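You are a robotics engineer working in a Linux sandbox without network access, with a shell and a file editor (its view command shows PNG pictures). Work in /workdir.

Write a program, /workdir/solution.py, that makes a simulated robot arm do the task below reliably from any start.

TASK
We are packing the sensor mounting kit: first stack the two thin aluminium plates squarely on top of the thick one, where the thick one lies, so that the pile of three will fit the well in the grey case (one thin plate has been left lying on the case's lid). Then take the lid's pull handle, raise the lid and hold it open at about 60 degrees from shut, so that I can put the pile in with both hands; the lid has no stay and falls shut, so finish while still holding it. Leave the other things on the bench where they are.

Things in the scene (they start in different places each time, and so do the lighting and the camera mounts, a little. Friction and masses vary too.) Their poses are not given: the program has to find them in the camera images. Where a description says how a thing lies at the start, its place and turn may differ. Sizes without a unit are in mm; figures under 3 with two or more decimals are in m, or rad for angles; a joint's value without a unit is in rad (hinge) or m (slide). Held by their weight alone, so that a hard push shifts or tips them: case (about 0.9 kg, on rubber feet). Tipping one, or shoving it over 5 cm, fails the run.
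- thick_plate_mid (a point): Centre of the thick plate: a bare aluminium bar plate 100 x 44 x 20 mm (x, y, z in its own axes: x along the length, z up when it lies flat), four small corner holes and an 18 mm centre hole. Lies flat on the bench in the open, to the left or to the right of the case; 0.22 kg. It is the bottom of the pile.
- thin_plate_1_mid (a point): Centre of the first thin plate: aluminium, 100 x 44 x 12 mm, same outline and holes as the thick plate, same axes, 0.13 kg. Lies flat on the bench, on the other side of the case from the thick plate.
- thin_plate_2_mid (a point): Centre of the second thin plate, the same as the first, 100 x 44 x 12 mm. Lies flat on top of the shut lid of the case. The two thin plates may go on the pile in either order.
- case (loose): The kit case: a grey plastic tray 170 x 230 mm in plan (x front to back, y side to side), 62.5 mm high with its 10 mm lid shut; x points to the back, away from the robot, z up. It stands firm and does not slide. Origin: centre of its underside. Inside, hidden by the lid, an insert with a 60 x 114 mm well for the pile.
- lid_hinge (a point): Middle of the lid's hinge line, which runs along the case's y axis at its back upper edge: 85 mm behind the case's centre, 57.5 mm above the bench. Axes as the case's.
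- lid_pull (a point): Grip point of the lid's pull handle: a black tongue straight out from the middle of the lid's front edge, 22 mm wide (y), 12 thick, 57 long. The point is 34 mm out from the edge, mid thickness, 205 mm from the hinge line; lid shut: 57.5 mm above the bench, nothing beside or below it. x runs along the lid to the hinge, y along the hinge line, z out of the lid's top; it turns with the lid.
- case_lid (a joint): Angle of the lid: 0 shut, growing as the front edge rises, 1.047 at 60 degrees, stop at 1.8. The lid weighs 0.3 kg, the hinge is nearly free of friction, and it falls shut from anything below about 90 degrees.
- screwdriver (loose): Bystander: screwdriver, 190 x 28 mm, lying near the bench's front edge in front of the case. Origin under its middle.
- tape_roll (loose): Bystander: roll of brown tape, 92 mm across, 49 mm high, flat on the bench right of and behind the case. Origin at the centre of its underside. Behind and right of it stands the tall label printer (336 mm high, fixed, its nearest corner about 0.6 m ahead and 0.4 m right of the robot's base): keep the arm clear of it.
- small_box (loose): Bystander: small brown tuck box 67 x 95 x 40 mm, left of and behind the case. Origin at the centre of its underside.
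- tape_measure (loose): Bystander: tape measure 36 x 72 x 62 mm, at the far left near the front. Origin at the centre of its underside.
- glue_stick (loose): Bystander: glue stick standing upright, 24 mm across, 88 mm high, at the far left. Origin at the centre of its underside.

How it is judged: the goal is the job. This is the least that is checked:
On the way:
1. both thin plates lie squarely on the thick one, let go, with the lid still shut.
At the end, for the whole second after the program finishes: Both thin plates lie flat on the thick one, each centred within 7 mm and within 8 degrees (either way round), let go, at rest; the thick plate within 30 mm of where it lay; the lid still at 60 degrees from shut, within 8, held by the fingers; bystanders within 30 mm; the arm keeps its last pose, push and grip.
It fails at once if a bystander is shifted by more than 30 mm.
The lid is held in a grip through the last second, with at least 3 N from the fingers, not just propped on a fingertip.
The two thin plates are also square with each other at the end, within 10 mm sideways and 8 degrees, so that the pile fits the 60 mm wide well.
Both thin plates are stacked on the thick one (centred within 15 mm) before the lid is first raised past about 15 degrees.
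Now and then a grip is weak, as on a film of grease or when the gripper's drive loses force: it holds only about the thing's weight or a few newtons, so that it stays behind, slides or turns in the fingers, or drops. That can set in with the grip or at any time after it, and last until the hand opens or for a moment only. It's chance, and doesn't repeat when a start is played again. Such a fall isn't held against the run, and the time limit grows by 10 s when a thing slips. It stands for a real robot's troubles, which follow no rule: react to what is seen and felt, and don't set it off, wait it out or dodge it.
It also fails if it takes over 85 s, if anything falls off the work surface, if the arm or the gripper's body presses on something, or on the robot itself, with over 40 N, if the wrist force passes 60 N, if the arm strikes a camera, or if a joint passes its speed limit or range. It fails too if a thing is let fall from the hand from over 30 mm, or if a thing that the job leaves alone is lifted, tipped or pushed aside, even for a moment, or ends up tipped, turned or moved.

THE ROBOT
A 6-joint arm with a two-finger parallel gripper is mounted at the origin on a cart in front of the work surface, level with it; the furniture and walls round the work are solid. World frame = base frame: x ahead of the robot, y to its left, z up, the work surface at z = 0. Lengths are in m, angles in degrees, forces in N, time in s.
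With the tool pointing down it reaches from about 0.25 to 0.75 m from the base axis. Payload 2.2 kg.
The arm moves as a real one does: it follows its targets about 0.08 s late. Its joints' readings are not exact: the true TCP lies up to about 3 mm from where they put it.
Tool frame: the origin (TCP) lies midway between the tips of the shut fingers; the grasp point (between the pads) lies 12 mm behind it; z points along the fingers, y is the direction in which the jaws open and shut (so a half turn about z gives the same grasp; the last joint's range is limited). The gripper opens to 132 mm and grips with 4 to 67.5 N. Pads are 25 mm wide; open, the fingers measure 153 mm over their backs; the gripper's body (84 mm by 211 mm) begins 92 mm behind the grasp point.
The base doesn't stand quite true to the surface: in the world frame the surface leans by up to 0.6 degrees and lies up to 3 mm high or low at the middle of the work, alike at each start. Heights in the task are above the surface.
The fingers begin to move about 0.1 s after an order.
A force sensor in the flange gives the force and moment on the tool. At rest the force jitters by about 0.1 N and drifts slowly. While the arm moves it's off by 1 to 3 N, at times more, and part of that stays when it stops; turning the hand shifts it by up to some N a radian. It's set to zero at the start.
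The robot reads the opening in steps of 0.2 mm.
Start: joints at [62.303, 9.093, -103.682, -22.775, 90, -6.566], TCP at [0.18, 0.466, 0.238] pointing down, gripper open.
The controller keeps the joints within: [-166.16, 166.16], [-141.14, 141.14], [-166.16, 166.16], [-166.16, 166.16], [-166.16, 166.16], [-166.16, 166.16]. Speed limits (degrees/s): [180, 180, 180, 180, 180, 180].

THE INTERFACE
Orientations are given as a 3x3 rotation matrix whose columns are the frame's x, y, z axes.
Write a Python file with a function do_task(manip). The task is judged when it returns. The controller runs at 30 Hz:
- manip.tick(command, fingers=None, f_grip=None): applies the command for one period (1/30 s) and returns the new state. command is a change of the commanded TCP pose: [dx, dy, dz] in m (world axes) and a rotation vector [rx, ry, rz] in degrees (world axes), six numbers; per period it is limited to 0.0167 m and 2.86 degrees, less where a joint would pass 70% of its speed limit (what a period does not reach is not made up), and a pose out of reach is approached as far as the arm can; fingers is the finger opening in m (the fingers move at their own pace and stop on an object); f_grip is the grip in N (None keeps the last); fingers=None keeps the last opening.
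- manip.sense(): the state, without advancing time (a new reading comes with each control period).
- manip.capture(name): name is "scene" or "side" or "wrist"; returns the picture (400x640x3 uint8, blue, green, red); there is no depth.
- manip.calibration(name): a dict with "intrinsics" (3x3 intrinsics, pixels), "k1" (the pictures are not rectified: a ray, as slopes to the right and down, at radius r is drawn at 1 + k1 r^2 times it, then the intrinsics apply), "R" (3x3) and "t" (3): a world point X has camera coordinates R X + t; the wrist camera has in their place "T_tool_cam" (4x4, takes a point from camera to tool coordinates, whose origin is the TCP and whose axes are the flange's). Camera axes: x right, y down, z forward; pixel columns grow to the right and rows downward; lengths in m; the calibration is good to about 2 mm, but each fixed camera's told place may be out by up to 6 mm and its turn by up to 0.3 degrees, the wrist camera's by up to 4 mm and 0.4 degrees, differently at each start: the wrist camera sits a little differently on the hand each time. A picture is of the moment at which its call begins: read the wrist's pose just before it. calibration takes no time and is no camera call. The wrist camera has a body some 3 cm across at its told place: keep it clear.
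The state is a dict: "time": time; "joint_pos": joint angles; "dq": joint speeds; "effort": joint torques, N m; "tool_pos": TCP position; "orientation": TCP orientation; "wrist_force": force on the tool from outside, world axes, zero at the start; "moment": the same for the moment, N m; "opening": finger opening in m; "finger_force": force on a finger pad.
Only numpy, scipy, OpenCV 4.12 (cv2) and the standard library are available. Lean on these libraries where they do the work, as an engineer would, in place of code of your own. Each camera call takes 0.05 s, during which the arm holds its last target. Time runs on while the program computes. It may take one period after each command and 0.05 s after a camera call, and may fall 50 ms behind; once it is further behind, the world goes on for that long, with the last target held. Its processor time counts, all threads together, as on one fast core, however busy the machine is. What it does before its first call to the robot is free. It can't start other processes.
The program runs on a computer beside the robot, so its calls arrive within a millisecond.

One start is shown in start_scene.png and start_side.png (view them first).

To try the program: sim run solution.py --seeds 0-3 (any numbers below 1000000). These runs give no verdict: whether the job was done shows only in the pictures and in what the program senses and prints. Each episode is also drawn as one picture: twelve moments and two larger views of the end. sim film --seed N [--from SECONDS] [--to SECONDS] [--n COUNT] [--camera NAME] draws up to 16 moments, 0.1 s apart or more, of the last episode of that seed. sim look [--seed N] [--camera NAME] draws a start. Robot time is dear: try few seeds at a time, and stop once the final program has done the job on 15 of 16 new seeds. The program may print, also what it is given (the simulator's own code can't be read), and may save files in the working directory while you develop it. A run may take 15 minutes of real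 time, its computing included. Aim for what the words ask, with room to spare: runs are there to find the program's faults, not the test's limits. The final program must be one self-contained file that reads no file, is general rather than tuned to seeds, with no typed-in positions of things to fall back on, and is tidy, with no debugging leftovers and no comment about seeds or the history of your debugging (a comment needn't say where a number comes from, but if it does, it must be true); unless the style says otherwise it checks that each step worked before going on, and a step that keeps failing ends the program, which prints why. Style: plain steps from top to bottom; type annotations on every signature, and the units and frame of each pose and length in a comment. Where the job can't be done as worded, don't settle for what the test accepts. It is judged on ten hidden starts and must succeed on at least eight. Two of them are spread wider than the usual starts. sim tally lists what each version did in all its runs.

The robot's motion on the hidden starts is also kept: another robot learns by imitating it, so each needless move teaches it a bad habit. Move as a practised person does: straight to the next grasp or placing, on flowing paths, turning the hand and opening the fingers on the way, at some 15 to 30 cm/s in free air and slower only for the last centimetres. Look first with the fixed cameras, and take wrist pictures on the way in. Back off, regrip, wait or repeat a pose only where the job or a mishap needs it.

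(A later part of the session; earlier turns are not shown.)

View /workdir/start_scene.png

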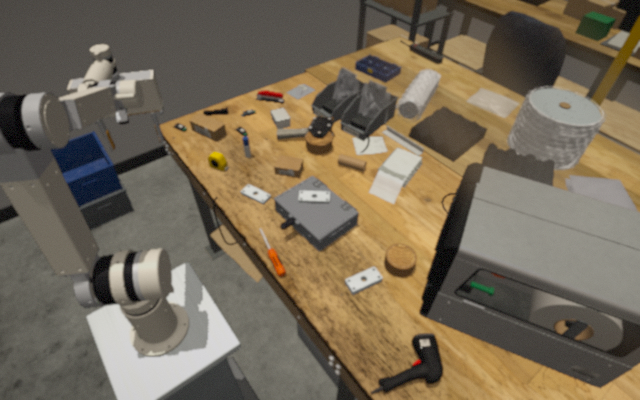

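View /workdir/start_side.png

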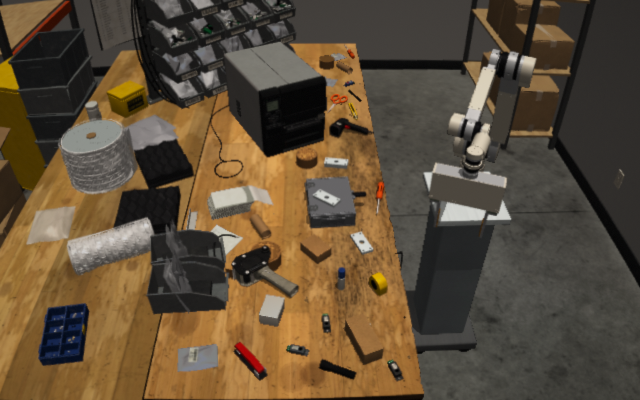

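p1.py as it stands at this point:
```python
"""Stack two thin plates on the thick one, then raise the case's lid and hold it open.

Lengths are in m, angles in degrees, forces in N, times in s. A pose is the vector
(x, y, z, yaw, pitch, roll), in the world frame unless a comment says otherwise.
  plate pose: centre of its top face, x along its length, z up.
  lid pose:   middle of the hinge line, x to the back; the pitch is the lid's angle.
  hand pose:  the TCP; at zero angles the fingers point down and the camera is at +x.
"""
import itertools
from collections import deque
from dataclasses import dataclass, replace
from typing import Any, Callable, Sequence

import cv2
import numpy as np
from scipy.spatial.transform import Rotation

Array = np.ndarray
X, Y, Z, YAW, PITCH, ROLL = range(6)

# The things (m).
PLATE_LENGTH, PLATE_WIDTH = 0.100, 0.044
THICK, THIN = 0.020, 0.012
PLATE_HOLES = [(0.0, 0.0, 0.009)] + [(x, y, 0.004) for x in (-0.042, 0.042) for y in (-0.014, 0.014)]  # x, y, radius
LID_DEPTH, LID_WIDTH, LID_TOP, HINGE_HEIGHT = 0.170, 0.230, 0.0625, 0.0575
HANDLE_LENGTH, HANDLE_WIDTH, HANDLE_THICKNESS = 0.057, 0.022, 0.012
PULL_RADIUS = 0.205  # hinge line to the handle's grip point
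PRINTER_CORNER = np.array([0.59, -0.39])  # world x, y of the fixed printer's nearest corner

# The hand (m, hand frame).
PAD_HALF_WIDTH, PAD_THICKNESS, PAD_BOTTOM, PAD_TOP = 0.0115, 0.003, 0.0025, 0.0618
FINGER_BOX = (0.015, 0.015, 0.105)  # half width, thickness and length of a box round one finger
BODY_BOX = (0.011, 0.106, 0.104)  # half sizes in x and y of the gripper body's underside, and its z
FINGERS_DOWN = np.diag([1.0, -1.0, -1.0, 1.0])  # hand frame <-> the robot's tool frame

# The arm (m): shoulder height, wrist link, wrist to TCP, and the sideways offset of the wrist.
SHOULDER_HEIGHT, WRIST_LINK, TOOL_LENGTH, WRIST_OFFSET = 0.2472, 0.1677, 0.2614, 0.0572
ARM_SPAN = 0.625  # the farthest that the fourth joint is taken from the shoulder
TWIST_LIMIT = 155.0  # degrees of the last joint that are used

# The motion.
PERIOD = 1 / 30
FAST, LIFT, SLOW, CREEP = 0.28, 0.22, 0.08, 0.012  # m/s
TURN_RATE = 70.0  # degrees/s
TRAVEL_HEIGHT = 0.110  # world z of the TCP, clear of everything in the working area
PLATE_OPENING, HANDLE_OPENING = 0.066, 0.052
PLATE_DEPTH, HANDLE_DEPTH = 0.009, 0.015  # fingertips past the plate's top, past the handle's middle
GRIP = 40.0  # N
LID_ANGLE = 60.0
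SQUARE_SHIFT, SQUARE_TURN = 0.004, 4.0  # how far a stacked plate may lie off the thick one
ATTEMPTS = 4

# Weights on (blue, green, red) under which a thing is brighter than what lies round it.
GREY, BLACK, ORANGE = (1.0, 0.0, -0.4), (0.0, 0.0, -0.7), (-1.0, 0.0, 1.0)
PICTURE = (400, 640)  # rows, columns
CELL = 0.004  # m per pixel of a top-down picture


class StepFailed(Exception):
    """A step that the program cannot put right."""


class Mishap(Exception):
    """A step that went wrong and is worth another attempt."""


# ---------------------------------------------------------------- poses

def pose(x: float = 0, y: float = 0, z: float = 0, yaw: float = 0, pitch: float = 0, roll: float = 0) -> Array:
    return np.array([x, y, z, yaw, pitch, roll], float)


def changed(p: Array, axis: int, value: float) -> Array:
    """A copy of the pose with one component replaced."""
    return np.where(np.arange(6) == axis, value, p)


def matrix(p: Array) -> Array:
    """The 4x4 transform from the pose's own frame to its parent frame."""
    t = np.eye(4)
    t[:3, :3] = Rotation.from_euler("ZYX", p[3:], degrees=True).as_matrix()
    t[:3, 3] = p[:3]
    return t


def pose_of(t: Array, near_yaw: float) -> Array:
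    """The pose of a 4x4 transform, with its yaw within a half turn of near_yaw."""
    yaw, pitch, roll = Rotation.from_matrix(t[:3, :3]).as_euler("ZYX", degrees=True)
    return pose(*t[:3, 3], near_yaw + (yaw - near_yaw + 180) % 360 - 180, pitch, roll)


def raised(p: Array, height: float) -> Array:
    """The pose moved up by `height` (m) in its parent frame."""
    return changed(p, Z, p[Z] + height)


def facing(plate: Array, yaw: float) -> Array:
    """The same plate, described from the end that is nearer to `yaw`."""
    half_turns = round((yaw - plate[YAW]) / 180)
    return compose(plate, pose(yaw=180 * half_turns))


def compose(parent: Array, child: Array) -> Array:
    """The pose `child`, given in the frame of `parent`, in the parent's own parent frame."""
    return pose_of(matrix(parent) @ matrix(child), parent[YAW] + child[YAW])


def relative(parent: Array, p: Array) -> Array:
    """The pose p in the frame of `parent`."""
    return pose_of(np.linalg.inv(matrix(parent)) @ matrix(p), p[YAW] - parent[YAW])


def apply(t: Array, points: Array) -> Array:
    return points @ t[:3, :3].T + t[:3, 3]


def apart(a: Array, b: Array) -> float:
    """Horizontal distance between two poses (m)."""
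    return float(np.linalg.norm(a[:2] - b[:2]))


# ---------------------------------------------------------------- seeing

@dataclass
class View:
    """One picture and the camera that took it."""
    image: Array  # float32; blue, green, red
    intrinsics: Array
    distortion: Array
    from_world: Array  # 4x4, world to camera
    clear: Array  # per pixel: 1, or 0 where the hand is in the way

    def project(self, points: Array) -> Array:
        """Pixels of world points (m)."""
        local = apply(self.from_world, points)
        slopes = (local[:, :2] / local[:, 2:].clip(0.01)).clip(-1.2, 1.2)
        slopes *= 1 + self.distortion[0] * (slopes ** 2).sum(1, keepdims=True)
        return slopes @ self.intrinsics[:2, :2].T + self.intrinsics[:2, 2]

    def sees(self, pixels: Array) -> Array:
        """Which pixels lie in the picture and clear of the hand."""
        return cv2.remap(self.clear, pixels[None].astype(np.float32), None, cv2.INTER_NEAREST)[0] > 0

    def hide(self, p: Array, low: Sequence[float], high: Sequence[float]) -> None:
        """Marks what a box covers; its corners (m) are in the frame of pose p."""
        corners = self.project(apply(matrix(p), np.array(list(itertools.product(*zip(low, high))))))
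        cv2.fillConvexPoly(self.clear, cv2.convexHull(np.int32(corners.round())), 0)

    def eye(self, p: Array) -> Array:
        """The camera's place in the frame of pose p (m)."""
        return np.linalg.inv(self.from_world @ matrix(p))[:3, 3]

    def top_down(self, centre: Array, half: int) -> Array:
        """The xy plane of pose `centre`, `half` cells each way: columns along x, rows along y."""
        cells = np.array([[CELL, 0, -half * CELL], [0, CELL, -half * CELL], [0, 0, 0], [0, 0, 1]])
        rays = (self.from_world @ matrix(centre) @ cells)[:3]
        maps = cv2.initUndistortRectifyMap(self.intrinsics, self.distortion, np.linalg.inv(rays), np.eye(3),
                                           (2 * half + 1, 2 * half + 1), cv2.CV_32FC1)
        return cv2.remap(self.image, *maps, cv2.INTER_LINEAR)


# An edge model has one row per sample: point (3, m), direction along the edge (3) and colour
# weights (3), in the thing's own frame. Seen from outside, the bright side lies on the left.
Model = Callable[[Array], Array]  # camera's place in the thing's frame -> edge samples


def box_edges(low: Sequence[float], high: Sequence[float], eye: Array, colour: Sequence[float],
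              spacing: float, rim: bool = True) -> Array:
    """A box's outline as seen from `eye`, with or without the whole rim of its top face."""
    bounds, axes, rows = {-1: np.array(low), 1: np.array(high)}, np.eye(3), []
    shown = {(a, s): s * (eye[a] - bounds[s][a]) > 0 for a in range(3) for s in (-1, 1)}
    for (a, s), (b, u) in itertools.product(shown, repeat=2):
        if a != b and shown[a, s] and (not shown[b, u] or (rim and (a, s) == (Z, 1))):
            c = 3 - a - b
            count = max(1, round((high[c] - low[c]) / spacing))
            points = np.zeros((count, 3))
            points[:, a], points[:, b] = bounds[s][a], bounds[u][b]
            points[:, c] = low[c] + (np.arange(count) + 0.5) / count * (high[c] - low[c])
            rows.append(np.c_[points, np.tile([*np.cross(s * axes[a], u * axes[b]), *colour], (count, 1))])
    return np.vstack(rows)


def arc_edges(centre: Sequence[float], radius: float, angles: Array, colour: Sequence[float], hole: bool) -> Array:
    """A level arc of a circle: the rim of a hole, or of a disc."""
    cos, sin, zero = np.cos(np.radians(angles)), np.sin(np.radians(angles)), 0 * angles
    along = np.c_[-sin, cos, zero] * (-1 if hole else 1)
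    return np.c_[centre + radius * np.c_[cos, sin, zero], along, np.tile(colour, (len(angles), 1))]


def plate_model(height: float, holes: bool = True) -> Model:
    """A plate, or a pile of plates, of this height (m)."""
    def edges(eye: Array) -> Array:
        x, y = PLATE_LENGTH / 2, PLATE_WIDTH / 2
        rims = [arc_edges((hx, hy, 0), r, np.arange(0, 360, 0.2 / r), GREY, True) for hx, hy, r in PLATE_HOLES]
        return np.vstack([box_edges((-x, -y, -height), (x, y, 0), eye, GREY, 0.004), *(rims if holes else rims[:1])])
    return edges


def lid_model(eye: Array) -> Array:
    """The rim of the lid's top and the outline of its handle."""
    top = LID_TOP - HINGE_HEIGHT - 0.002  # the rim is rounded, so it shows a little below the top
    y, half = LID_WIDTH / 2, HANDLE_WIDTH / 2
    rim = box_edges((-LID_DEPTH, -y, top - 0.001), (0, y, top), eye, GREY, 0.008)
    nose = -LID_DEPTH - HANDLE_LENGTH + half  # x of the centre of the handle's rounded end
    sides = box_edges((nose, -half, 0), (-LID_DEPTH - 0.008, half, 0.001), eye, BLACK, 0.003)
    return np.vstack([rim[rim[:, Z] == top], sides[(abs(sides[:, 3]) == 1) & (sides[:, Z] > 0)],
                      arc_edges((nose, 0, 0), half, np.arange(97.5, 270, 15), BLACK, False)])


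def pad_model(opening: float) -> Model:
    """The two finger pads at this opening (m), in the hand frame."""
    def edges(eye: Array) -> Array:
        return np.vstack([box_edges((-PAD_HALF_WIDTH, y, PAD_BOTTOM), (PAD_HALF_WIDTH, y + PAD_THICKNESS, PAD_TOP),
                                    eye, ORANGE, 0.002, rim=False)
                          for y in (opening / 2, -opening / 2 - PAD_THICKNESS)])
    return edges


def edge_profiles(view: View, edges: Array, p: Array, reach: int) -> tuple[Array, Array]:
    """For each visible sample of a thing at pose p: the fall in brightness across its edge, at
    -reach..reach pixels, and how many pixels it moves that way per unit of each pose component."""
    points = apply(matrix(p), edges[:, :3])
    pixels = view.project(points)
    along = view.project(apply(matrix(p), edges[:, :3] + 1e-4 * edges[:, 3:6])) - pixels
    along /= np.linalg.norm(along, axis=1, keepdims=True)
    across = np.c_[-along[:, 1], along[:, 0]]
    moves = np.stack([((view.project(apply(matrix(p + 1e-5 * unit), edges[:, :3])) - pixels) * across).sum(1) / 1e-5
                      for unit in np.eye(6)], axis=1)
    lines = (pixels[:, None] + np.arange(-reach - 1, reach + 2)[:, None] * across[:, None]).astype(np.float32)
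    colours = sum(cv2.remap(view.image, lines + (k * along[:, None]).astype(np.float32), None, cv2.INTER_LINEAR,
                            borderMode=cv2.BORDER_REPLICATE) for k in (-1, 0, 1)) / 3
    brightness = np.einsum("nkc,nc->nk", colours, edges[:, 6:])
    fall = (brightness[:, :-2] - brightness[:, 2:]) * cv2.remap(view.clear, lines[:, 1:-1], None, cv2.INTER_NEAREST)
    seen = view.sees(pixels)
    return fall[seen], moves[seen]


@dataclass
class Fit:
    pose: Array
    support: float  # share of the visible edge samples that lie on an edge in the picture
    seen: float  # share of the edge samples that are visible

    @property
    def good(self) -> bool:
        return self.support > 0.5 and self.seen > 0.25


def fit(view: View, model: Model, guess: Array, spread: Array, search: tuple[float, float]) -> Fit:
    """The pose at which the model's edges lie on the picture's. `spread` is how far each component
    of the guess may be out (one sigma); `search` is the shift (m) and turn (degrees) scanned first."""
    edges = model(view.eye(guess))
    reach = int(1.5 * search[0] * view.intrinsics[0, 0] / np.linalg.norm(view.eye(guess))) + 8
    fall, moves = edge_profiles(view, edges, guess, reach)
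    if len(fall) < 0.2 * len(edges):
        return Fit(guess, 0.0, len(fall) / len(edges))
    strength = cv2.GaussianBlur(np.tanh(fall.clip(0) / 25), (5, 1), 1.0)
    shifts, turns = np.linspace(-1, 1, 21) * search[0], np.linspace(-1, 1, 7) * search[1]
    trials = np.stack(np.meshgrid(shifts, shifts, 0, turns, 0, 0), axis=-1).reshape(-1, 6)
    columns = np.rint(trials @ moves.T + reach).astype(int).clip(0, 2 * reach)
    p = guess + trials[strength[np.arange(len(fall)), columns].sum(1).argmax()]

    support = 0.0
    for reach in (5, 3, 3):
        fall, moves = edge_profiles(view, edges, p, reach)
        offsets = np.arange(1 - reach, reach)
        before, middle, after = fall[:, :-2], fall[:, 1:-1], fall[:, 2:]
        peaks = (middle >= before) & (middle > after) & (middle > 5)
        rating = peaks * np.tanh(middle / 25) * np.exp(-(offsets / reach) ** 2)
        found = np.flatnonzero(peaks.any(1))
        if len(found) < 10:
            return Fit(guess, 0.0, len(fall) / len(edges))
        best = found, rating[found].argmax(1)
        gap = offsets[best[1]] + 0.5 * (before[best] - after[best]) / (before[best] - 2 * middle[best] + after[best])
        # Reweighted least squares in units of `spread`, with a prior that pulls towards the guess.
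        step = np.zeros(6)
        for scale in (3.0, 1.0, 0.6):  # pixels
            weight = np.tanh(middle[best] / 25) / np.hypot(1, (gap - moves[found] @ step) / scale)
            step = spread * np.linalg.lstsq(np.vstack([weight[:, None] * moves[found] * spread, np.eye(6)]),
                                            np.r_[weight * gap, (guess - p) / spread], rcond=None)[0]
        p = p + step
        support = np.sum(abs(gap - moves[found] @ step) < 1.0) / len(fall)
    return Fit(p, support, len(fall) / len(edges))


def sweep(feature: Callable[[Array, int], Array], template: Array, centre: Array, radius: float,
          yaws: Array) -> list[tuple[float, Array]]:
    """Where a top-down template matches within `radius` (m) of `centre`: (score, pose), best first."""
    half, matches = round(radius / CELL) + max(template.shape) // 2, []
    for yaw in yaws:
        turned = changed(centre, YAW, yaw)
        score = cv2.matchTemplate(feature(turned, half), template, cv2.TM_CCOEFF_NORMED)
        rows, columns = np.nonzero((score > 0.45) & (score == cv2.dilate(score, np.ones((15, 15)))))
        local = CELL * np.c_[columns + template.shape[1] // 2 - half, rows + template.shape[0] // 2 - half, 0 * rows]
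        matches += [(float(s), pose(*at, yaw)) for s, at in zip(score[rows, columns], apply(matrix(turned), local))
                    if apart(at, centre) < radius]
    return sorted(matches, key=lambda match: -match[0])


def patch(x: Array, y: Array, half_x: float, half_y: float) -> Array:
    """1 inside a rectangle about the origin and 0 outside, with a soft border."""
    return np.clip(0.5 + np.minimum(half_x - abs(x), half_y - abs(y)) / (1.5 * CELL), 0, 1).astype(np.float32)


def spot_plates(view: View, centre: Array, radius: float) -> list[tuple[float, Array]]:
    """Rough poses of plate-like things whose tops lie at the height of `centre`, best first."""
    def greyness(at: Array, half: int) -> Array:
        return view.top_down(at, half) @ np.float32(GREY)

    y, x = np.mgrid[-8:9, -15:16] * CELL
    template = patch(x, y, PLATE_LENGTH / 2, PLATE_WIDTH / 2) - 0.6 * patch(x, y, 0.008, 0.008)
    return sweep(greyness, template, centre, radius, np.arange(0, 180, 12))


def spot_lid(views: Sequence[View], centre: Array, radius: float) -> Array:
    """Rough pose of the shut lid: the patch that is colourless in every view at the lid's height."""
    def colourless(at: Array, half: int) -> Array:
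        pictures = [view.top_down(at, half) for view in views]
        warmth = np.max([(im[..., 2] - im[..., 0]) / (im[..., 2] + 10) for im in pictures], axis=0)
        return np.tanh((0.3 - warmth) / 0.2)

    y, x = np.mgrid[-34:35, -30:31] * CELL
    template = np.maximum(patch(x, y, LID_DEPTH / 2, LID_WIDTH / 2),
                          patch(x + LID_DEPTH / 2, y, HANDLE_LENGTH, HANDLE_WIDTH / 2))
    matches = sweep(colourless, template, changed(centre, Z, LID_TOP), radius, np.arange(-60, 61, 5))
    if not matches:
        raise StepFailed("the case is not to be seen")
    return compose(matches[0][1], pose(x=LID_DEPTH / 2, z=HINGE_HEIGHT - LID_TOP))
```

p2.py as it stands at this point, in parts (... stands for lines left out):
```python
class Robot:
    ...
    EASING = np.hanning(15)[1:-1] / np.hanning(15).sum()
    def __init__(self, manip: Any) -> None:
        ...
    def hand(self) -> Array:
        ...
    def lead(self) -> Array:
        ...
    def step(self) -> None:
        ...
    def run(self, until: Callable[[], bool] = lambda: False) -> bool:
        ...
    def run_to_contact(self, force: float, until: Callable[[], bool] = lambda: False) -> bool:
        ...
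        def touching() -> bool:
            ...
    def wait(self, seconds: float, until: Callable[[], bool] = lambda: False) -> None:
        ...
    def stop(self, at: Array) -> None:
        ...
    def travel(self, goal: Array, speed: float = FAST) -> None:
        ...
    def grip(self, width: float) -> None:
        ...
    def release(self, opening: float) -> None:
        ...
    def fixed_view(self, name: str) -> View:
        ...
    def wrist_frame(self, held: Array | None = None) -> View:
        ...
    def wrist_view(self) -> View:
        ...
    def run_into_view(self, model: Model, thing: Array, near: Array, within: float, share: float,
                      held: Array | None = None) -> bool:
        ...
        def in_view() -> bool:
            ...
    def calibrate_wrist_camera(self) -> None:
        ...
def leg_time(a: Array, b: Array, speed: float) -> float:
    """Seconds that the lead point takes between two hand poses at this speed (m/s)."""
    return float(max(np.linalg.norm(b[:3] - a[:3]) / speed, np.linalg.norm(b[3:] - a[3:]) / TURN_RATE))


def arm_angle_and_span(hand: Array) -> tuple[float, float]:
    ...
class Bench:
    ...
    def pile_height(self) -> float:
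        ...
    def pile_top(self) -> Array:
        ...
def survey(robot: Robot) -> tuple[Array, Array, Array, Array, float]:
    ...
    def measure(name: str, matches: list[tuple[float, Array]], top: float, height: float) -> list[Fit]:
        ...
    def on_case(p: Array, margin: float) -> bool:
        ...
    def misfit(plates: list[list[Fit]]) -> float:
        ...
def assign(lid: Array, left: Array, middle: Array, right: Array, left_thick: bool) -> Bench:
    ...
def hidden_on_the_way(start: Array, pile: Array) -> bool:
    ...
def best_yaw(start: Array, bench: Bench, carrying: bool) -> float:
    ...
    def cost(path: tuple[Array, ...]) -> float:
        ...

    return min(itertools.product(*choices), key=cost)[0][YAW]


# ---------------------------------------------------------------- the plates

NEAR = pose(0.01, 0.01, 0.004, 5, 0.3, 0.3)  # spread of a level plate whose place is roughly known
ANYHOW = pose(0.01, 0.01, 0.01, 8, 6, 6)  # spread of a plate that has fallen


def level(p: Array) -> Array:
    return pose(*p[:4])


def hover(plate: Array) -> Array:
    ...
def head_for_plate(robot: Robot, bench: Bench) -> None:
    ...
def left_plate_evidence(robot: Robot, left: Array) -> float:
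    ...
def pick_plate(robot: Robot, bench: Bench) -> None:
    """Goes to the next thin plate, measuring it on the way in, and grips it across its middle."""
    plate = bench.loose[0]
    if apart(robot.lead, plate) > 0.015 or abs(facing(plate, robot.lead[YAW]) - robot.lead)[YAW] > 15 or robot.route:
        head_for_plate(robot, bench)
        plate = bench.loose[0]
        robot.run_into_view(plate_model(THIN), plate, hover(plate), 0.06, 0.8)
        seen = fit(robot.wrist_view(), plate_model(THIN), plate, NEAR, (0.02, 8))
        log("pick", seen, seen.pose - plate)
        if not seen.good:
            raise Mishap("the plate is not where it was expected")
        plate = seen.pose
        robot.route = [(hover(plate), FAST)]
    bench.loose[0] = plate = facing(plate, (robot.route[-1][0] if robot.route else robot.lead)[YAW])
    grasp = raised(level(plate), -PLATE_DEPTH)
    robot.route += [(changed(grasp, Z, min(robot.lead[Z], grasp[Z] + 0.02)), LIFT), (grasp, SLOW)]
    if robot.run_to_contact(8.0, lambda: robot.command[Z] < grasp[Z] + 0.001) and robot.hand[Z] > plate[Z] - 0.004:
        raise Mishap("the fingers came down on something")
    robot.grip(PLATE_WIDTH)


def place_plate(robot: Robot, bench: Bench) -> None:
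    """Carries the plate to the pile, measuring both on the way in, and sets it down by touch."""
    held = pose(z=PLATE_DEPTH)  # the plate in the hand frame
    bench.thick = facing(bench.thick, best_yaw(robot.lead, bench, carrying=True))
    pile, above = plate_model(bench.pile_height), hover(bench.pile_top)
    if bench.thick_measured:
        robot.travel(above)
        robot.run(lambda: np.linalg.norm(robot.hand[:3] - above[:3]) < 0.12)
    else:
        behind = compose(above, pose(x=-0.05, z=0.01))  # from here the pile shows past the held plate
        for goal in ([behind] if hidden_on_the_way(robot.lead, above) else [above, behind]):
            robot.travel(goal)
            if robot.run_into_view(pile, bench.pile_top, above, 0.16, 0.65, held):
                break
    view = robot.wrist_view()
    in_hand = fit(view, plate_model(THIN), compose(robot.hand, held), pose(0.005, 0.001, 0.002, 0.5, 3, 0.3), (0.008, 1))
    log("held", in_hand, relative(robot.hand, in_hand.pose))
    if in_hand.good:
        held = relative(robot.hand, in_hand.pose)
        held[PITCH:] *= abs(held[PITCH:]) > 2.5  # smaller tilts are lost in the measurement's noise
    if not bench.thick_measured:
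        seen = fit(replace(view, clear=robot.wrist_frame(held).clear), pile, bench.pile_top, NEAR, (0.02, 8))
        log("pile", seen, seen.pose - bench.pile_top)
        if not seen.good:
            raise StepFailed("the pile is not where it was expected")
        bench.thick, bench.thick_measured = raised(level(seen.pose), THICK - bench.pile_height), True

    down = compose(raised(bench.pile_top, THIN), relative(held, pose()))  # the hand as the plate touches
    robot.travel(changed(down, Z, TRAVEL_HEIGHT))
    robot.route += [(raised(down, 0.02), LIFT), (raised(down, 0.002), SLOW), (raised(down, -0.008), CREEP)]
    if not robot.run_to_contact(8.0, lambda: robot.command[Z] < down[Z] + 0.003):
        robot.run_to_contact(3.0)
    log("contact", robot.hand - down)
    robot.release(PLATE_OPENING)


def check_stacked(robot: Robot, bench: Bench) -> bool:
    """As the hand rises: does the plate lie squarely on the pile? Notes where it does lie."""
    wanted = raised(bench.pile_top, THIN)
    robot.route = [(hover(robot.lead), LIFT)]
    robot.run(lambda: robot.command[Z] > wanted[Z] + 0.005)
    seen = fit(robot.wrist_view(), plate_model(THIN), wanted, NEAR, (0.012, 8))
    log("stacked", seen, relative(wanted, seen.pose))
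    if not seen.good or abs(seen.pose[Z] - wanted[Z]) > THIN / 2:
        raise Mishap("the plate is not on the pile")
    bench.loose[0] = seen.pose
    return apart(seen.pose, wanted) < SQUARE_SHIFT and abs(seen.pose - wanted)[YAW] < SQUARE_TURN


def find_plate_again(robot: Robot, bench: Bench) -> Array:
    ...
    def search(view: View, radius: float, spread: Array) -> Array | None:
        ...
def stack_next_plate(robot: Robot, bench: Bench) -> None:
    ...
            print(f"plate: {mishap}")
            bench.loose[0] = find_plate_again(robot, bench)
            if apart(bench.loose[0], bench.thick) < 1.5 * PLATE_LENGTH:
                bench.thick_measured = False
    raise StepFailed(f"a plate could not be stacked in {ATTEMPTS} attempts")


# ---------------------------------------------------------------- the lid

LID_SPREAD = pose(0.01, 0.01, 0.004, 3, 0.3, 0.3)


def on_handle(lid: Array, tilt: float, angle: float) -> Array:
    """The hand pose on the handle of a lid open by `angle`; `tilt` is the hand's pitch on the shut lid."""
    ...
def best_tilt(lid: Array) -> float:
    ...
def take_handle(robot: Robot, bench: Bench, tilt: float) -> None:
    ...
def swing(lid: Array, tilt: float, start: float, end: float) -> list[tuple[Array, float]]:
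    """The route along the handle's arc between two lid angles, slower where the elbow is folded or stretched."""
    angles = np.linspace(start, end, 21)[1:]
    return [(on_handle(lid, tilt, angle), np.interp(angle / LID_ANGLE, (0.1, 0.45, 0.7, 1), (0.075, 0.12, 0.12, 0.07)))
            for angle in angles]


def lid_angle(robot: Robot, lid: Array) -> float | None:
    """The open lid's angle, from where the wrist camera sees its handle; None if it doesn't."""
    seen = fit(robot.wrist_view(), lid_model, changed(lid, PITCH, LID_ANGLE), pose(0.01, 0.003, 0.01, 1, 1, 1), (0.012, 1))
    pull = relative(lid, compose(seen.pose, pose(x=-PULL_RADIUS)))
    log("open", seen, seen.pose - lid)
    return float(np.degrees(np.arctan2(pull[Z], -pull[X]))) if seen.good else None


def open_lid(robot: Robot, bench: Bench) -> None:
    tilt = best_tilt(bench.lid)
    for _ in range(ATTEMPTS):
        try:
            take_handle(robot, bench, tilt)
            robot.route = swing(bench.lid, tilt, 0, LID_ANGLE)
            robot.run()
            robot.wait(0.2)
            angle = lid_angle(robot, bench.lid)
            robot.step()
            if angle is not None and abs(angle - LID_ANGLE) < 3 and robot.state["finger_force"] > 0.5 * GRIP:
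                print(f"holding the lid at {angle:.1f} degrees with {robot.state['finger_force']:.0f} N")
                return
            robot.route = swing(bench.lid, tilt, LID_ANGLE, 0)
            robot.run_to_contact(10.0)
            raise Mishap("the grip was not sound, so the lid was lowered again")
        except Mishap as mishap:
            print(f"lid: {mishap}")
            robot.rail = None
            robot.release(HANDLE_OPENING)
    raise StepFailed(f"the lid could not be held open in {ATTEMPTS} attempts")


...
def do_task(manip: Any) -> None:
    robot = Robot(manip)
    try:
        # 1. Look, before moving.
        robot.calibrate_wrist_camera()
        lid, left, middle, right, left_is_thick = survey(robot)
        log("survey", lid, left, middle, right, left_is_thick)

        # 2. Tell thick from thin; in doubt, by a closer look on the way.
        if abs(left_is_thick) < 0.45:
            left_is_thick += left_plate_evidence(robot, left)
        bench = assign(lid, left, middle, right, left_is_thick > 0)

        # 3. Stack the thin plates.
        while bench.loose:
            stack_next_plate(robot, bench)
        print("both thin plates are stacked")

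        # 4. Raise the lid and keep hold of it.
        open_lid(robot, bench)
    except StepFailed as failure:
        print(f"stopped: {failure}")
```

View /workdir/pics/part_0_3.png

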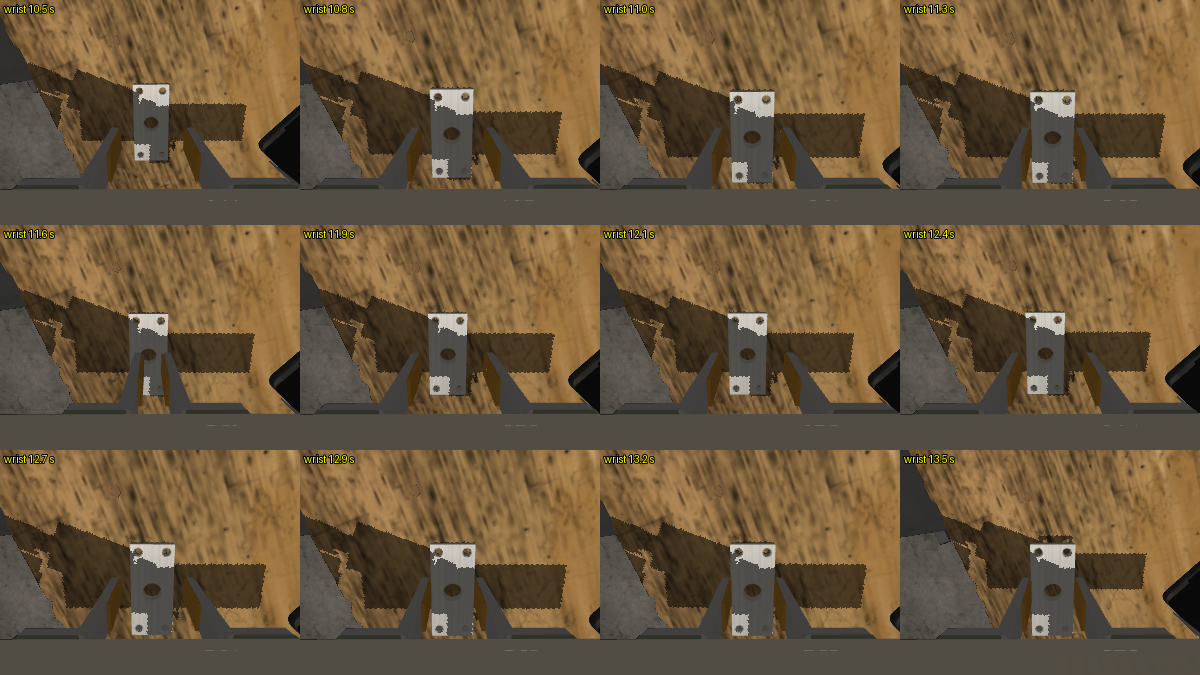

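```bash
cd /workdir; python3 - <<'E'
s=open('p1.py').read()
s=s.replace("TURN_RATE = 70.0  # degrees/s","TURN_RATE, TILT_RATE = 70.0, 34.0  # degrees/s")
s=s.replace("PLATE_DEPTH, HANDLE_DEPTH = 0.009, 0.015","PLATE_DEPTH, HANDLE_DEPTH = 0.010, 0.015")
s=s.replace("along /= np.linalg.norm(along, axis=1, keepdims=True)","along /= np.linalg.norm(along, axis=1, keepdims=True) + 1e-12")
s=s.replace('''def sweep(''','''def fit_tilted_plate(view: View, guess: Array, tilts: Sequence[tuple[float, float]]) -> Fit:
    """The best fit of a thin plate that may lie anyhow, started from each (pitch, roll) in `tilts`."""
    fits = []
    for pitch, roll in tilts:
        found = Fit(compose(guess, pose(pitch=pitch, roll=roll)), 0.0, 0.0)
        for _ in range(2):
            found = fit(view, plate_model(THIN), found.pose, pose(0.01, 0.01, 0.01, 8, 8, 8), (0.008, 6))
        fits.append(found)
    return max(fits, key=lambda f: (f.good, f.support))


def sweep(''')
open('p1.py','w').write(s)
s=open('p2.py').read()
s=s.replace("return float(max(np.linalg.norm(b[:3] - a[:3]) / speed, np.linalg.norm(b[3:] - a[3:]) / TURN_RATE))","change = abs(b - a)\n    return float(max(np.linalg.norm(change[:3]) / speed, change[YAW] / TURN_RATE, max(change[PITCH:]) / TILT_RATE))")
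s=s.replace("ANYHOW = pose(0.01, 0.01, 0.01, 8, 6, 6)  # spread of a plate that has fallen\n","")
s=s.replace("[YAW] > 15 or robot.route:","[YAW] > 10:")
s=s.replace("if abs(left_is_thick) < 0.45","if abs(left_is_thick) < 0.4")
s=s.replace('''    log("held", in_hand''','''    if not in_hand.good:  # it may have turned between the pads
        in_hand = fit_tilted_plate(view, compose(robot.hand, held), [(-30, 0), (-12, 0), (12, 0), (30, 0)])
    log("held", in_hand''')
a=s.index("def check_stacked"); b=s.index("# ---------------------------------------------------------------- the lid")
s=s[:a]+'''def look_at_placed_plate(robot: Robot, bench: Bench) -> Array:
    """Starts the hand upwards and measures the plate that it has let go."""
    wanted = raised(bench.pile_top, THIN)
    robot.route = [(hover(robot.lead), LIFT)]
    robot.run(lambda: robot.command[Z] > wanted[Z] + 0.005)
    seen = fit(robot.wrist_view(), plate_model(THIN), wanted, NEAR, (0.012, 8))
    log("stacked", seen, relative(wanted, seen.pose))
    if not seen.good:
        raise Mishap("it is not to be seen on the pile")
    return seen.pose


def lies_squarely(plate: Array, bench: Bench) -> bool:
    off = relative(raised(bench.pile_top, THIN), facing(plate, bench.thick[YAW]))
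    return np.hypot(off[X], off[Y]) < SQUARE_SHIFT and abs(off[Z]) < THIN / 2 and max(abs(off[YAW:])) < SQUARE_TURN


def search_for_plate(view: View, below: Array, bench: Bench, tilts: Sequence[tuple[float, float]]) -> Array | None:
    """The pose of a plate near the pose `below` that is neither the pile nor still waiting its turn."""
    known, fits = (bench.pile_top, *bench.loose[1:]), []
    for top in (THIN, THICK + THIN, THICK + 2 * THIN, LID_TOP + THIN):
        for _, guess in distinct(spot_plates(view, changed(below, Z, top), 0.18))[:3]:
            fits.append(fit_tilted_plate(view, guess, tilts))
    for f in fits: log("  cand", f) if f.support > 0.35 else None
    strays = [f for f in fits if f.good and all(apart(f.pose, p) > 0.02 or f.pose[Z] > p[Z] + THIN / 2 for p in known)]
    return max(strays, key=lambda f: f.support * f.seen).pose if strays else None


def find_plate_again(robot: Robot, bench: Bench) -> Array:
    """After a mishap: where the plate lies, looking from here and then, if need be, from higher up."""
    robot.stop(robot.command)
    robot.release(PLATE_OPENING)
    robot.wait(0.2)  # a fallen plate comes to rest
    here = level(robot.hand)
    plate = search_for_plate(robot.wrist_view(), here, bench, [(0, 0)])
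    for back in (0.04, 0.10):
        if plate is None:
            robot.travel(changed(compose(here, pose(x=-back)), Z, 0.19))
            robot.run()
            plate = search_for_plate(robot.wrist_view(), here, bench, [(0, 0), (25, 0), (-25, 0), (0, 25), (0, -25)])
    if plate is None:
        raise StepFailed("the plate is nowhere to be seen")
    return plate


def stack_next_plate(robot: Robot, bench: Bench) -> None:
    for _ in range(ATTEMPTS):
        try:
            pick_plate(robot, bench)
            place_plate(robot, bench)
            plate = look_at_placed_plate(robot, bench)
        except Mishap as mishap:
            print(f"plate: {mishap}")
            plate = find_plate_again(robot, bench)
            if apart(plate, bench.thick) < 1.5 * PLATE_LENGTH:  # it may have struck the pile
                bench.thick_measured = False
        if lies_squarely(plate, bench):
            bench.loose.pop(0)
            return
        print("the plate is not squarely on the pile; taking it again")
        bench.loose[0], robot.route = plate, []
    raise StepFailed(f"a plate could not be stacked in {ATTEMPTS} attempts")


'''+s[b:]
s=s.replace("distinct(spot_plates(view, changed(below, Z, top), 0.18))[:3]","spot_plates(view, changed(below, Z, top), 0.18)[:3]")
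s=s.replace('''            if angle is not None and abs(angle - LID_ANGLE) < 3 and robot.state["finger_force"] > 0.5 * GRIP:
''','''            if abs(angle - LID_ANGLE) < 3 and robot.state["finger_force"] > 0.5 * GRIP:
''')
a=s.index("def lid_angle"); b=s.index("def open_lid")
s=s[:a]+'''def lid_angle(robot: Robot, lid: Array) -> float:
    """The open lid's angle from where its handle is: as the wrist camera sees it, else as the hand holds it."""
    spread = pose(0.01, 0.003, 0.01, 1, 1, 1)
    seen = fit(robot.wrist_view(), lid_model, changed(lid, PITCH, LID_ANGLE), spread, (0.012, 1))
    log("open", seen, seen.pose - lid)
    pull = compose(seen.pose, pose(x=-PULL_RADIUS)) if seen.good else compose(robot.hand, pose(z=HANDLE_DEPTH))
    x, _, z = relative(lid, pull)[:3]
    return float(np.degrees(np.arctan2(z, -x)))


'''+s[b:]
open('p2.py','w').write(s)
s=open('p1.py').read()
s=s.replace('''    return sorted(matches, key=lambda match: -match[0])
''','''    distinct: list[tuple[float, Array]] = []
    for score, p in sorted(matches, key=lambda match: -match[0]):
        if all(apart(p, other) > 0.03 for _, other in distinct):
            distinct.append((score, p))
    return distinct
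''')
open('p1.py','w').write(s)
E
cat > build.sh <<'E'
cat p1.py p2.py hook.py > dev.py
cat p1.py p2.py | grep -vE '^\s*(log\(|for f in fits: log)' > solution.py
E
sh build.sh; sim run dev.py --seeds 8-15 | grep -v picture
```

```text
seed 8: ran (25.09 s, 1.23 s of it while the program computed)
  peaks (forces smoothed over 0.04 s; joint_speed as a share of its limit): {'wrist_N': 8.86, 'joint_speed': 0.51}
  printed:
    0.41 survey [664.5 67.9 57.5 10.2 -0.0 -0.0] [392.4 270.3 20.0 95.6 0.0 0.0] [548.2 35.4 74.5 83.1 -0.0 -0.0] [398.5 -305.4 12.0 58.0 -0.0 -0.0] 0.5382920268154061
    2.62 pick [550.0 46.3 76.8 83.7 0.1 -0.1] sup 0.80 seen 0.79 [1.8 10.9 2.3 0.6 0.1 -0.1]
    plate: it slipped out of the fingers
    4.74   cand [565.1 64.9 22.6 -7.2 7.3 -8.9] sup 0.36 seen 1.00
    6.29   cand [535.8 48.4 12.0 83.5 -0.8 4.7] sup 0.56 seen 1.00
    6.29   cand [535.9 48.3 12.9 83.5 -1.5 4.7] sup 0.55 seen 1.00
    6.29   cand [524.1 153.8 33.3 9.8 -2.2 12.8] sup 0.36 seen 0.78
    6.29   cand [541.0 47.9 77.9 83.6 -0.2 4.4] sup 0.92 seen 1.00
    6.29   cand [540.9 47.9 77.6 83.6 0.0 -0.6] sup 0.91 seen 1.00
    the plate is not squarely on the pile; taking it again
    6.71 pick [541.0 48.3 76.7 83.6 -0.2 4.3] sup 0.91 seen 1.00 [0.0 0.4 -1.2 -0.0 0.0 -0.0]
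    8.59 held [473.5 147.4 115.8 88.9 0.7 0.5] sup 0.85 seen 0.86 [0.1 0.1 8.4 0.0 0.7 -0.0]
    8.59 pile [393.7 281.3 22.5 96.6 -0.1 0.1] sup 0.99 seen 0.63 [1.2 11.0 2.5 1.0 -0.1 0.1]
    10.16 contact [0.0 1.3 -2.7 0.1 -0.2 -0.1]
    10.68 stacked [393.9 282.8 33.1 96.6 0.1 -0.0] sup 0.83 seen 1.00 [1.5 -0.4 -1.4 0.0 0.1 -0.0]
    13.03 pick [401.8 -293.6 17.2 57.6 0.1 -0.1] sup 0.89 seen 0.97 [3.2 11.8 5.2 -0.4 0.1 -0.1]
    16.64 held [393.0 169.7 116.8 88.9 0.3 0.0] sup 0.91 seen 0.86 [0.6 0.1 6.5 0.0 0.4 0.0]
    17.94 contact [0.2 1.3 -2.0 0.1 -0.2 -0.1]
    18.46 stacked [394.2 283.0 45.3 96.7 0.0 -0.0] sup 0.80 seen 1.00 [1.6 -0.7 -1.2 0.1 0.0 -0.0]
    both thin plates are stacked
    19.88 lid [665.6 78.2 60.3 10.2 -0.2 -0.2] sup 0.90 seen 0.73 [1.1 10.3 2.7 0.0 -0.2 -0.2] -27
    23.76 open [663.7 78.3 60.7 10.3 59.5 -0.1] sup 0.83 seen 0.51 [-1.9 0.1 0.4 0.1 59.5 -0.1]
    holding the lid at 59.1 degrees with 40 N
    saved 10
seed 9: ran (22.65 s, 0.3 s of it while the program computed)
  peaks (forces smoothed over 0.04 s; joint_speed as a share of its limit): {'wrist_N': 7.47, 'joint_speed': 0.47}
  printed:
    0.45 survey [641.5 47.4 57.5 13.3 -0.0 0.0] [464.0 429.5 20.0 59.2 -0.0 -0.0] [597.5 73.3 74.5 100.4 -0.0 -0.0] [529.6 -217.2 12.0 129.6 -0.0 -0.0] 1.0960626229756207
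    2.67 pick [595.6 59.3 77.3 100.9 -0.0 -0.1] sup 0.84 seen 0.68 [-1.9 -14.0 2.8 0.5 -0.0 -0.1]
    5.05 held [512.7 289.2 118.7 73.8 0.3 0.0] sup 0.88 seen 0.86 [-0.9 0.1 8.0 0.0 0.4 -0.0]
    5.05 pile [462.6 421.0 22.7 59.6 0.0 0.1] sup 0.95 seen 0.72 [-1.4 -8.4 2.7 0.4 0.0 0.1]
    6.35 contact [1.0 0.5 0.2 -0.0 -0.2 -0.1]
    6.87 stacked [463.5 421.4 32.3 59.5 -0.0 -0.0] sup 0.80 seen 1.00 [0.8 -0.6 -2.3 -0.1 -0.0 -0.0]
    9.42 pick [529.4 -233.7 16.2 -50.1 -0.0 -0.2] sup 0.80 seen 1.00 [-0.2 -16.4 4.2 0.4 -0.0 -0.2]
    13.37 held [473.7 303.0 118.2 40.7 -0.4 -0.1] sup 0.87 seen 0.86 [-1.7 0.1 7.5 0.2 -0.3 0.0]
    14.73 contact [0.6 0.6 -2.7 0.0 -0.2 -0.1]
    15.25 stacked [463.4 421.9 44.3 59.5 -0.0 -0.0] sup 0.80 seen 1.00 [1.2 -0.2 -2.4 -0.0 -0.0 -0.0]
    both thin plates are stacked
    17.40 lid [640.5 34.7 60.6 13.4 -0.2 -0.1] sup 0.90 seen 0.57 [-0.9 -12.7 3.1 0.1 -0.2 -0.1] -22
    21.32 open [638.4 35.0 61.2 13.6 59.0 -0.1] sup 0.66 seen 0.49 [-2.2 0.3 0.6 0.2 59.0 -0.1]
    holding the lid at 58.6 degrees with 40 N
    saved 8
seed 10: ran (19.18 s, 0.27 s of it while the program computed)
  peaks (forces smoothed over 0.04 s; joint_speed as a share of its limit): {'wrist_N': 8.87, 'joint_speed': 0.53}
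  printed:
    0.42 survey [652.3 95.3 57.5 20.8 -0.0 0.0] [470.1 334.6 12.0 43.6 -0.0 0.0] [596.1 48.6 74.5 152.7 0.0 -0.0] [426.1 -225.0 20.0 46.0 -0.0 -0.0] -0.934169362879965
    1.77 pick [468.5 327.7 13.1 43.5 0.1 -0.1] sup 0.81 seen 0.89 [-1.6 -7.0 1.1 -0.1 0.1 -0.1]
    5.28 held [408.5 -98.0 123.4 45.6 -0.1 0.3] sup 0.88 seen 0.87 [-2.1 0.0 7.9 0.0 -0.2 -0.0]
    5.28 pile [427.5 -234.3 23.3 45.6 0.0 -0.1] sup 0.92 seen 0.62 [1.4 -9.3 3.3 -0.5 0.0 -0.1]
    6.62 contact [0.6 0.4 -0.3 0.0 -0.1 -0.1]
    7.13 stacked [428.9 -233.8 35.8 45.5 0.1 -0.0] sup 0.85 seen 1.00 [1.3 -0.7 0.5 -0.1 0.1 -0.0]
    8.58 pick [593.6 40.4 76.2 -28.2 0.1 0.0] sup 0.83 seen 0.87 [-2.6 -8.1 1.7 -0.9 0.1 0.0]
    10.80 held [483.3 -137.0 116.9 21.1 0.0 0.3] sup 0.86 seen 0.86 [-0.4 0.0 9.3 0.1 -0.3 0.0]
    11.97 contact [0.8 0.4 -0.2 0.0 -0.1 -0.1]
    12.48 stacked [428.8 -234.1 47.3 45.5 0.0 -0.0] sup 0.83 seen 1.00 [1.1 -0.8 -0.0 -0.0 0.0 -0.0]
    both thin plates are stacked
    13.97 lid [650.1 87.4 59.4 21.2 -0.1 -0.2] sup 0.91 seen 0.76 [-2.3 -7.9 1.9 0.3 -0.1 -0.2] -25
    17.85 open [651.1 87.1 60.7 21.1 59.2 -0.2] sup 0.83 seen 0.51 [1.0 -0.3 1.2 -0.1 59.2 -0.2]
    holding the lid at 59.6 degrees with 40 N
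    saved 7
seed 11: ran (26.62 s, 1.18 s of it while the program computed)
  peaks (forces smoothed over 0.04 s; joint_speed as a share of its limit): {'wrist_N': 7.44, 'joint_speed': 0.43}
  printed:
    0.37 survey [646.7 10.6 57.5 -26.2 -0.0 -0.0] [583.6 343.7 12.0 124.0 0.0 -0.0] [539.5 73.6 74.5 80.7 0.0 -0.0] [452.9 -332.6 20.0 44.7 -0.0 -0.0] -1.1167091602597297
    2.25 pick [587.2 346.8 20.3 -55.2 0.1 -0.0] sup 0.75 seen 1.00 [3.5 3.1 8.3 0.8 0.1 -0.0]
    plate: no firm grip: 0 mm, 0 N
    6.72   cand [610.7 367.2 14.2 125.0 -0.6 -0.1] sup 0.99 seen 1.00
    6.72   cand [610.7 367.2 14.2 125.0 -0.6 -0.1] sup 0.99 seen 1.00
    6.72   cand [610.7 367.2 14.3 125.0 -0.7 -0.1] sup 0.99 seen 1.00
    6.72   cand [610.7 367.3 14.1 125.0 -0.2 -2.1] sup 0.99 seen 1.00
    6.72   cand [731.6 461.4 77.9 145.0 -2.6 27.8] sup 0.45 seen 1.00
    the plate is not squarely on the pile; taking it again
    7.20 pick [612.0 365.9 14.5 -55.0 0.7 0.1] sup 0.87 seen 1.00 [1.2 -1.3 0.2 -0.0 0.0 -0.0]
    11.28 held [479.8 -207.5 118.2 -120.9 -0.3 0.0] sup 0.86 seen 0.85 [-0.8 0.1 6.8 0.1 -0.1 0.0]
    11.28 pile [453.1 -331.8 25.2 -135.5 0.0 0.2] sup 0.57 seen 0.70 [0.2 0.9 5.2 -0.3 0.0 0.2]
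    12.62 contact [-0.0 -0.4 -1.3 -0.0 -0.2 0.0]
    13.13 stacked [452.8 -332.2 38.0 -135.7 -0.4 0.0] sup 0.64 seen 1.00 [0.6 0.1 0.8 -0.2 -0.4 0.0]
    14.88 pick [538.5 81.2 76.9 -98.8 -0.0 -0.0] sup 0.79 seen 0.77 [-1.0 7.6 2.4 0.6 -0.0 -0.0]
    17.47 held [472.5 -225.3 118.8 -126.2 0.1 -0.0] sup 0.86 seen 0.86 [4.5 0.1 8.1 -0.2 0.3 0.0]
    18.73 contact [0.6 0.1 -2.0 -0.0 -0.1 0.1]
    19.25 stacked [453.7 -331.8 48.8 -135.5 -0.1 0.0] sup 0.76 seen 1.00 [-0.3 0.4 -0.4 0.0 -0.1 0.0]
    both thin plates are stacked
    21.37 lid [646.8 21.5 59.9 -25.3 -0.0 0.0] sup 0.72 seen 0.74 [0.1 10.9 2.4 0.9 -0.0 0.0] -21
    25.28 open [645.7 21.5 60.1 -25.1 58.8 0.5] sup 0.67 seen 0.50 [-1.1 0.0 0.2 0.2 58.8 0.5]
    holding the lid at 58.6 degrees with 40 N
    saved 9
seed 12: ran (23.54 s, 0.26 s of it while the program computed)
  peaks (forces smoothed over 0.04 s; joint_speed as a share of its limit): {'wrist_N': 7.95, 'joint_speed': 0.53}
  printed:
    0.41 survey [661.8 104.4 57.5 2.7 -0.0 -0.0] [532.3 350.3 12.0 8.3 0.0 -0.0] [566.5 147.7 74.5 132.0 -0.0 -0.0] [480.9 -327.0 20.0 167.1 0.0 0.0] -0.9229577475281192
    1.96 pick [531.4 355.3 13.1 8.4 0.0 -0.1] sup 0.99 seen 1.00 [-0.8 5.0 1.1 0.0 0.0 -0.1]
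    6.17 held [493.4 -168.2 118.6 -147.7 -0.8 -0.0] sup 0.92 seen 0.87 [-2.0 0.1 7.8 0.1 -0.6 -0.0]
    6.17 pile [480.4 -322.7 24.4 -193.0 0.2 0.1] sup 0.87 seen 0.98 [-0.5 4.2 4.4 -0.1 0.2 0.1]
    7.71 contact [0.8 0.1 -0.9 0.0 -0.0 0.1]
    8.22 stacked [481.4 -322.8 35.8 -193.0 -0.0 0.0] sup 0.81 seen 0.92 [-0.9 -0.1 -0.7 0.0 -0.0 0.0]
    10.54 pick [565.9 152.2 75.3 -47.0 0.0 0.1] sup 0.69 seen 0.79 [-0.6 4.6 0.8 1.0 0.0 0.1]
    13.62 held [500.1 -210.2 119.4 -159.7 -0.3 -0.0] sup 0.90 seen 0.86 [-0.2 0.1 9.0 0.1 -0.1 -0.0]
    14.93 contact [0.7 0.2 -1.0 0.0 -0.0 0.0]
    15.44 stacked [481.1 -322.7 47.8 -193.0 0.0 0.0] sup 0.81 seen 0.92 [-0.6 -0.2 -0.6 -0.0 0.0 0.0]
    both thin plates are stacked
    18.32 lid [660.4 111.1 59.3 3.3 -0.2 -0.1] sup 0.91 seen 0.70 [-1.4 6.7 1.8 0.6 -0.2 -0.1] -28
    22.21 open [660.4 111.4 60.7 3.4 59.1 0.0] sup 0.83 seen 0.51 [-0.0 0.4 1.3 0.1 59.1 0.0]
    holding the lid at 59.3 degrees with 40 N
    saved 11
seed 13: ran (18.16 s, 0.28 s of it while the program computed)
  peaks (forces smoothed over 0.04 s; joint_speed as a share of its limit): {'wrist_N': 8.14, 'joint_speed': 0.52}
  printed:
    0.42 survey [656.3 60.2 57.5 3.1 -0.0 -0.0] [483.5 324.4 12.0 119.9 0.0 0.0] [562.1 38.0 74.5 28.3 -0.0 0.0] [596.3 -178.3 20.0 11.6 -0.0 -0.0] -1.0264497127604066
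    1.84 pick [487.7 328.1 13.1 121.1 -0.0 -0.0] sup 0.95 seen 0.84 [4.2 3.7 1.1 1.2 -0.0 -0.0]
    5.12 held [560.9 -28.4 118.6 44.1 0.1 0.0] sup 0.80 seen 0.86 [-1.5 0.1 7.9 0.0 0.3 -0.0]
    5.12 pile [603.8 -173.9 23.3 12.0 0.1 -0.1] sup 0.83 seen 0.79 [7.5 4.4 3.3 0.4 0.1 -0.1]
    6.46 contact [0.5 -0.4 0.3 -0.0 -0.2 -0.0]
    6.97 stacked [604.8 -174.3 35.5 11.9 -0.0 0.0] sup 0.86 seen 1.00 [0.9 -0.7 0.2 -0.1 -0.0 0.0]
    7.99 pick [565.9 39.7 75.9 29.5 0.1 0.1] sup 0.74 seen 0.87 [3.9 1.7 1.4 1.2 0.1 0.1]
    9.84 held [583.5 -61.3 119.8 21.2 0.1 -0.0] sup 0.77 seen 0.86 [-0.3 0.0 9.2 -0.1 0.2 0.0]
    11.04 contact [1.1 0.2 -0.3 0.0 -0.2 -0.1]
    11.56 stacked [605.4 -173.7 47.4 12.0 -0.0 0.0] sup 0.80 seen 1.00 [1.6 -0.2 0.1 0.0 -0.0 0.0]
    both thin plates are stacked
    12.97 lid [660.2 63.1 60.1 3.3 -0.3 -0.2] sup 0.81 seen 0.73 [3.9 3.0 2.5 0.3 -0.3 -0.2] -26
    16.82 open [659.6 63.5 61.0 3.5 59.2 -0.0] sup 0.93 seen 0.50 [-0.6 0.4 1.0 0.1 59.2 -0.0]
    holding the lid at 59.2 degrees with 40 N
    saved 12
seed 14: ran (18.57 s, 0.26 s of it while the program computed)
  peaks (forces smoothed over 0.04 s; joint_speed as a share of its limit): {'wrist_N': 10.43, 'joint_speed': 0.49}
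  printed:
    0.41 survey [672.8 8.9 57.5 11.3 -0.0 -0.0] [527.2 289.7 12.0 27.2 -0.0 0.0] [589.5 18.4 74.5 48.2 -0.0 -0.0] [508.5 -241.8 20.0 163.1 0.0 0.0] -1.187360716753984
    2.02 pick [525.7 288.1 12.7 27.5 0.0 -0.1] sup 0.92 seen 0.97 [-1.4 -1.5 0.7 0.3 0.0 -0.1]
    5.34 held [509.1 -83.2 118.2 -3.6 0.4 0.0] sup 0.85 seen 0.86 [-1.7 0.0 8.6 0.0 0.3 -0.0]
    5.34 pile [506.1 -242.2 23.0 -17.6 -0.1 -0.1] sup 0.94 seen 1.00 [-2.4 -0.4 3.0 -0.8 -0.1 -0.1]
    6.71 contact [0.7 -0.1 0.3 0.0 -0.2 -0.1]
    7.22 stacked [507.2 -242.5 35.3 -17.5 -0.0 0.0] sup 0.82 seen 1.00 [1.1 0.0 0.3 0.1 -0.0 0.0]
    8.47 pick [587.2 14.8 77.2 48.3 0.0 0.0] sup 0.88 seen 0.97 [-2.3 -3.6 2.7 0.1 0.0 0.0]
    10.49 held [540.4 -128.6 115.6 10.5 0.5 0.3] sup 0.85 seen 0.86 [0.1 0.1 8.2 -0.0 0.2 -0.0]
    11.66 contact [1.1 0.7 0.1 0.1 -0.3 -0.0]
    12.18 stacked [507.7 -242.0 47.1 -17.5 -0.0 -0.0] sup 0.79 seen 1.00 [1.4 0.6 0.1 0.1 -0.0 -0.0]
    both thin plates are stacked
    13.39 lid [669.6 7.7 59.8 11.7 -0.1 -0.0] sup 0.89 seen 0.72 [-3.2 -1.2 2.3 0.3 -0.1 -0.0] -28
    17.24 open [670.7 8.1 61.3 11.9 58.9 -0.1] sup 0.79 seen 0.51 [1.1 0.4 1.6 0.2 58.9 -0.1]
    holding the lid at 59.4 degrees with 40 N
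    saved 13
seed 15: ran (13.02 s, 1.82 s of it while the program computed)
  peaks (forces smoothed over 0.04 s; joint_speed as a share of its limit): {'wrist_N': 3.5, 'joint_speed': 0.32}
  printed:
    0.38 survey [678.3 184.7 57.5 13.4 -0.0 0.0] [436.7 244.9 12.0 102.9 0.0 0.0] [602.0 105.1 74.5 39.5 0.0 -0.0] [541.2 -248.5 20.0 -3.3 -0.0 -0.0] -1.1105633111083928
    1.79 pick [441.6 243.7 17.0 103.7 0.1 -0.0] sup 0.64 seen 0.85 [4.9 -1.1 5.0 0.8 0.1 -0.0]
    5.01 held [508.5 -99.0 114.5 29.1 0.1 0.1] sup 0.85 seen 0.85 [-0.6 0.0 4.3 0.0 0.2 0.0]
    5.01 pile [547.3 -255.1 25.7 -4.8 -0.0 -0.0] sup 0.73 seen 1.00 [6.1 -6.6 5.7 -1.5 -0.0 -0.0]
    6.51 contact [0.4 -0.3 -2.0 -0.0 -0.2 -0.0]
    6.99 stacked [547.7 -255.4 36.0 -5.0 0.1 0.0] sup 0.67 seen 1.00 [0.4 -0.3 -1.8 -0.2 0.1 0.0]
    8.54 pick [604.5 108.6 76.3 40.1 -0.0 -0.0] sup 0.48 seen 0.93 [2.5 3.5 1.8 0.6 -0.0 -0.0]
    plate: the plate is not where it was expected
    10.84   cand [540.0 78.7 13.2 103.7 0.3 17.0] sup 0.48 seen 1.00
    10.84   cand [637.9 107.3 27.6 126.9 -10.4 2.5] sup 0.37 seen 1.00
    10.84   cand [678.7 82.1 3.3 14.2 8.9 -7.5] sup 0.36 seen 1.00
    10.84   cand [640.3 105.4 50.8 126.7 -16.4 4.6] sup 0.44 seen 1.00
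    10.84   cand [544.5 82.0 30.0 104.0 1.5 17.0] sup 0.45 seen 1.00
    10.84   cand [641.1 104.5 55.6 126.9 -11.8 3.6] sup 0.42 seen 1.00
    10.84   cand [548.0 84.4 42.9 103.9 1.0 16.9] sup 0.41 seen 1.00
    10.84   cand [642.1 102.8 75.9 127.9 4.5 -7.2] sup 0.44 seen 1.00
    10.84   cand [607.7 146.3 70.5 129.8 -0.5 -6.7] sup 0.37 seen 1.00
    stopped: the plate is nowhere to be seen
    saved 14
8 run
```

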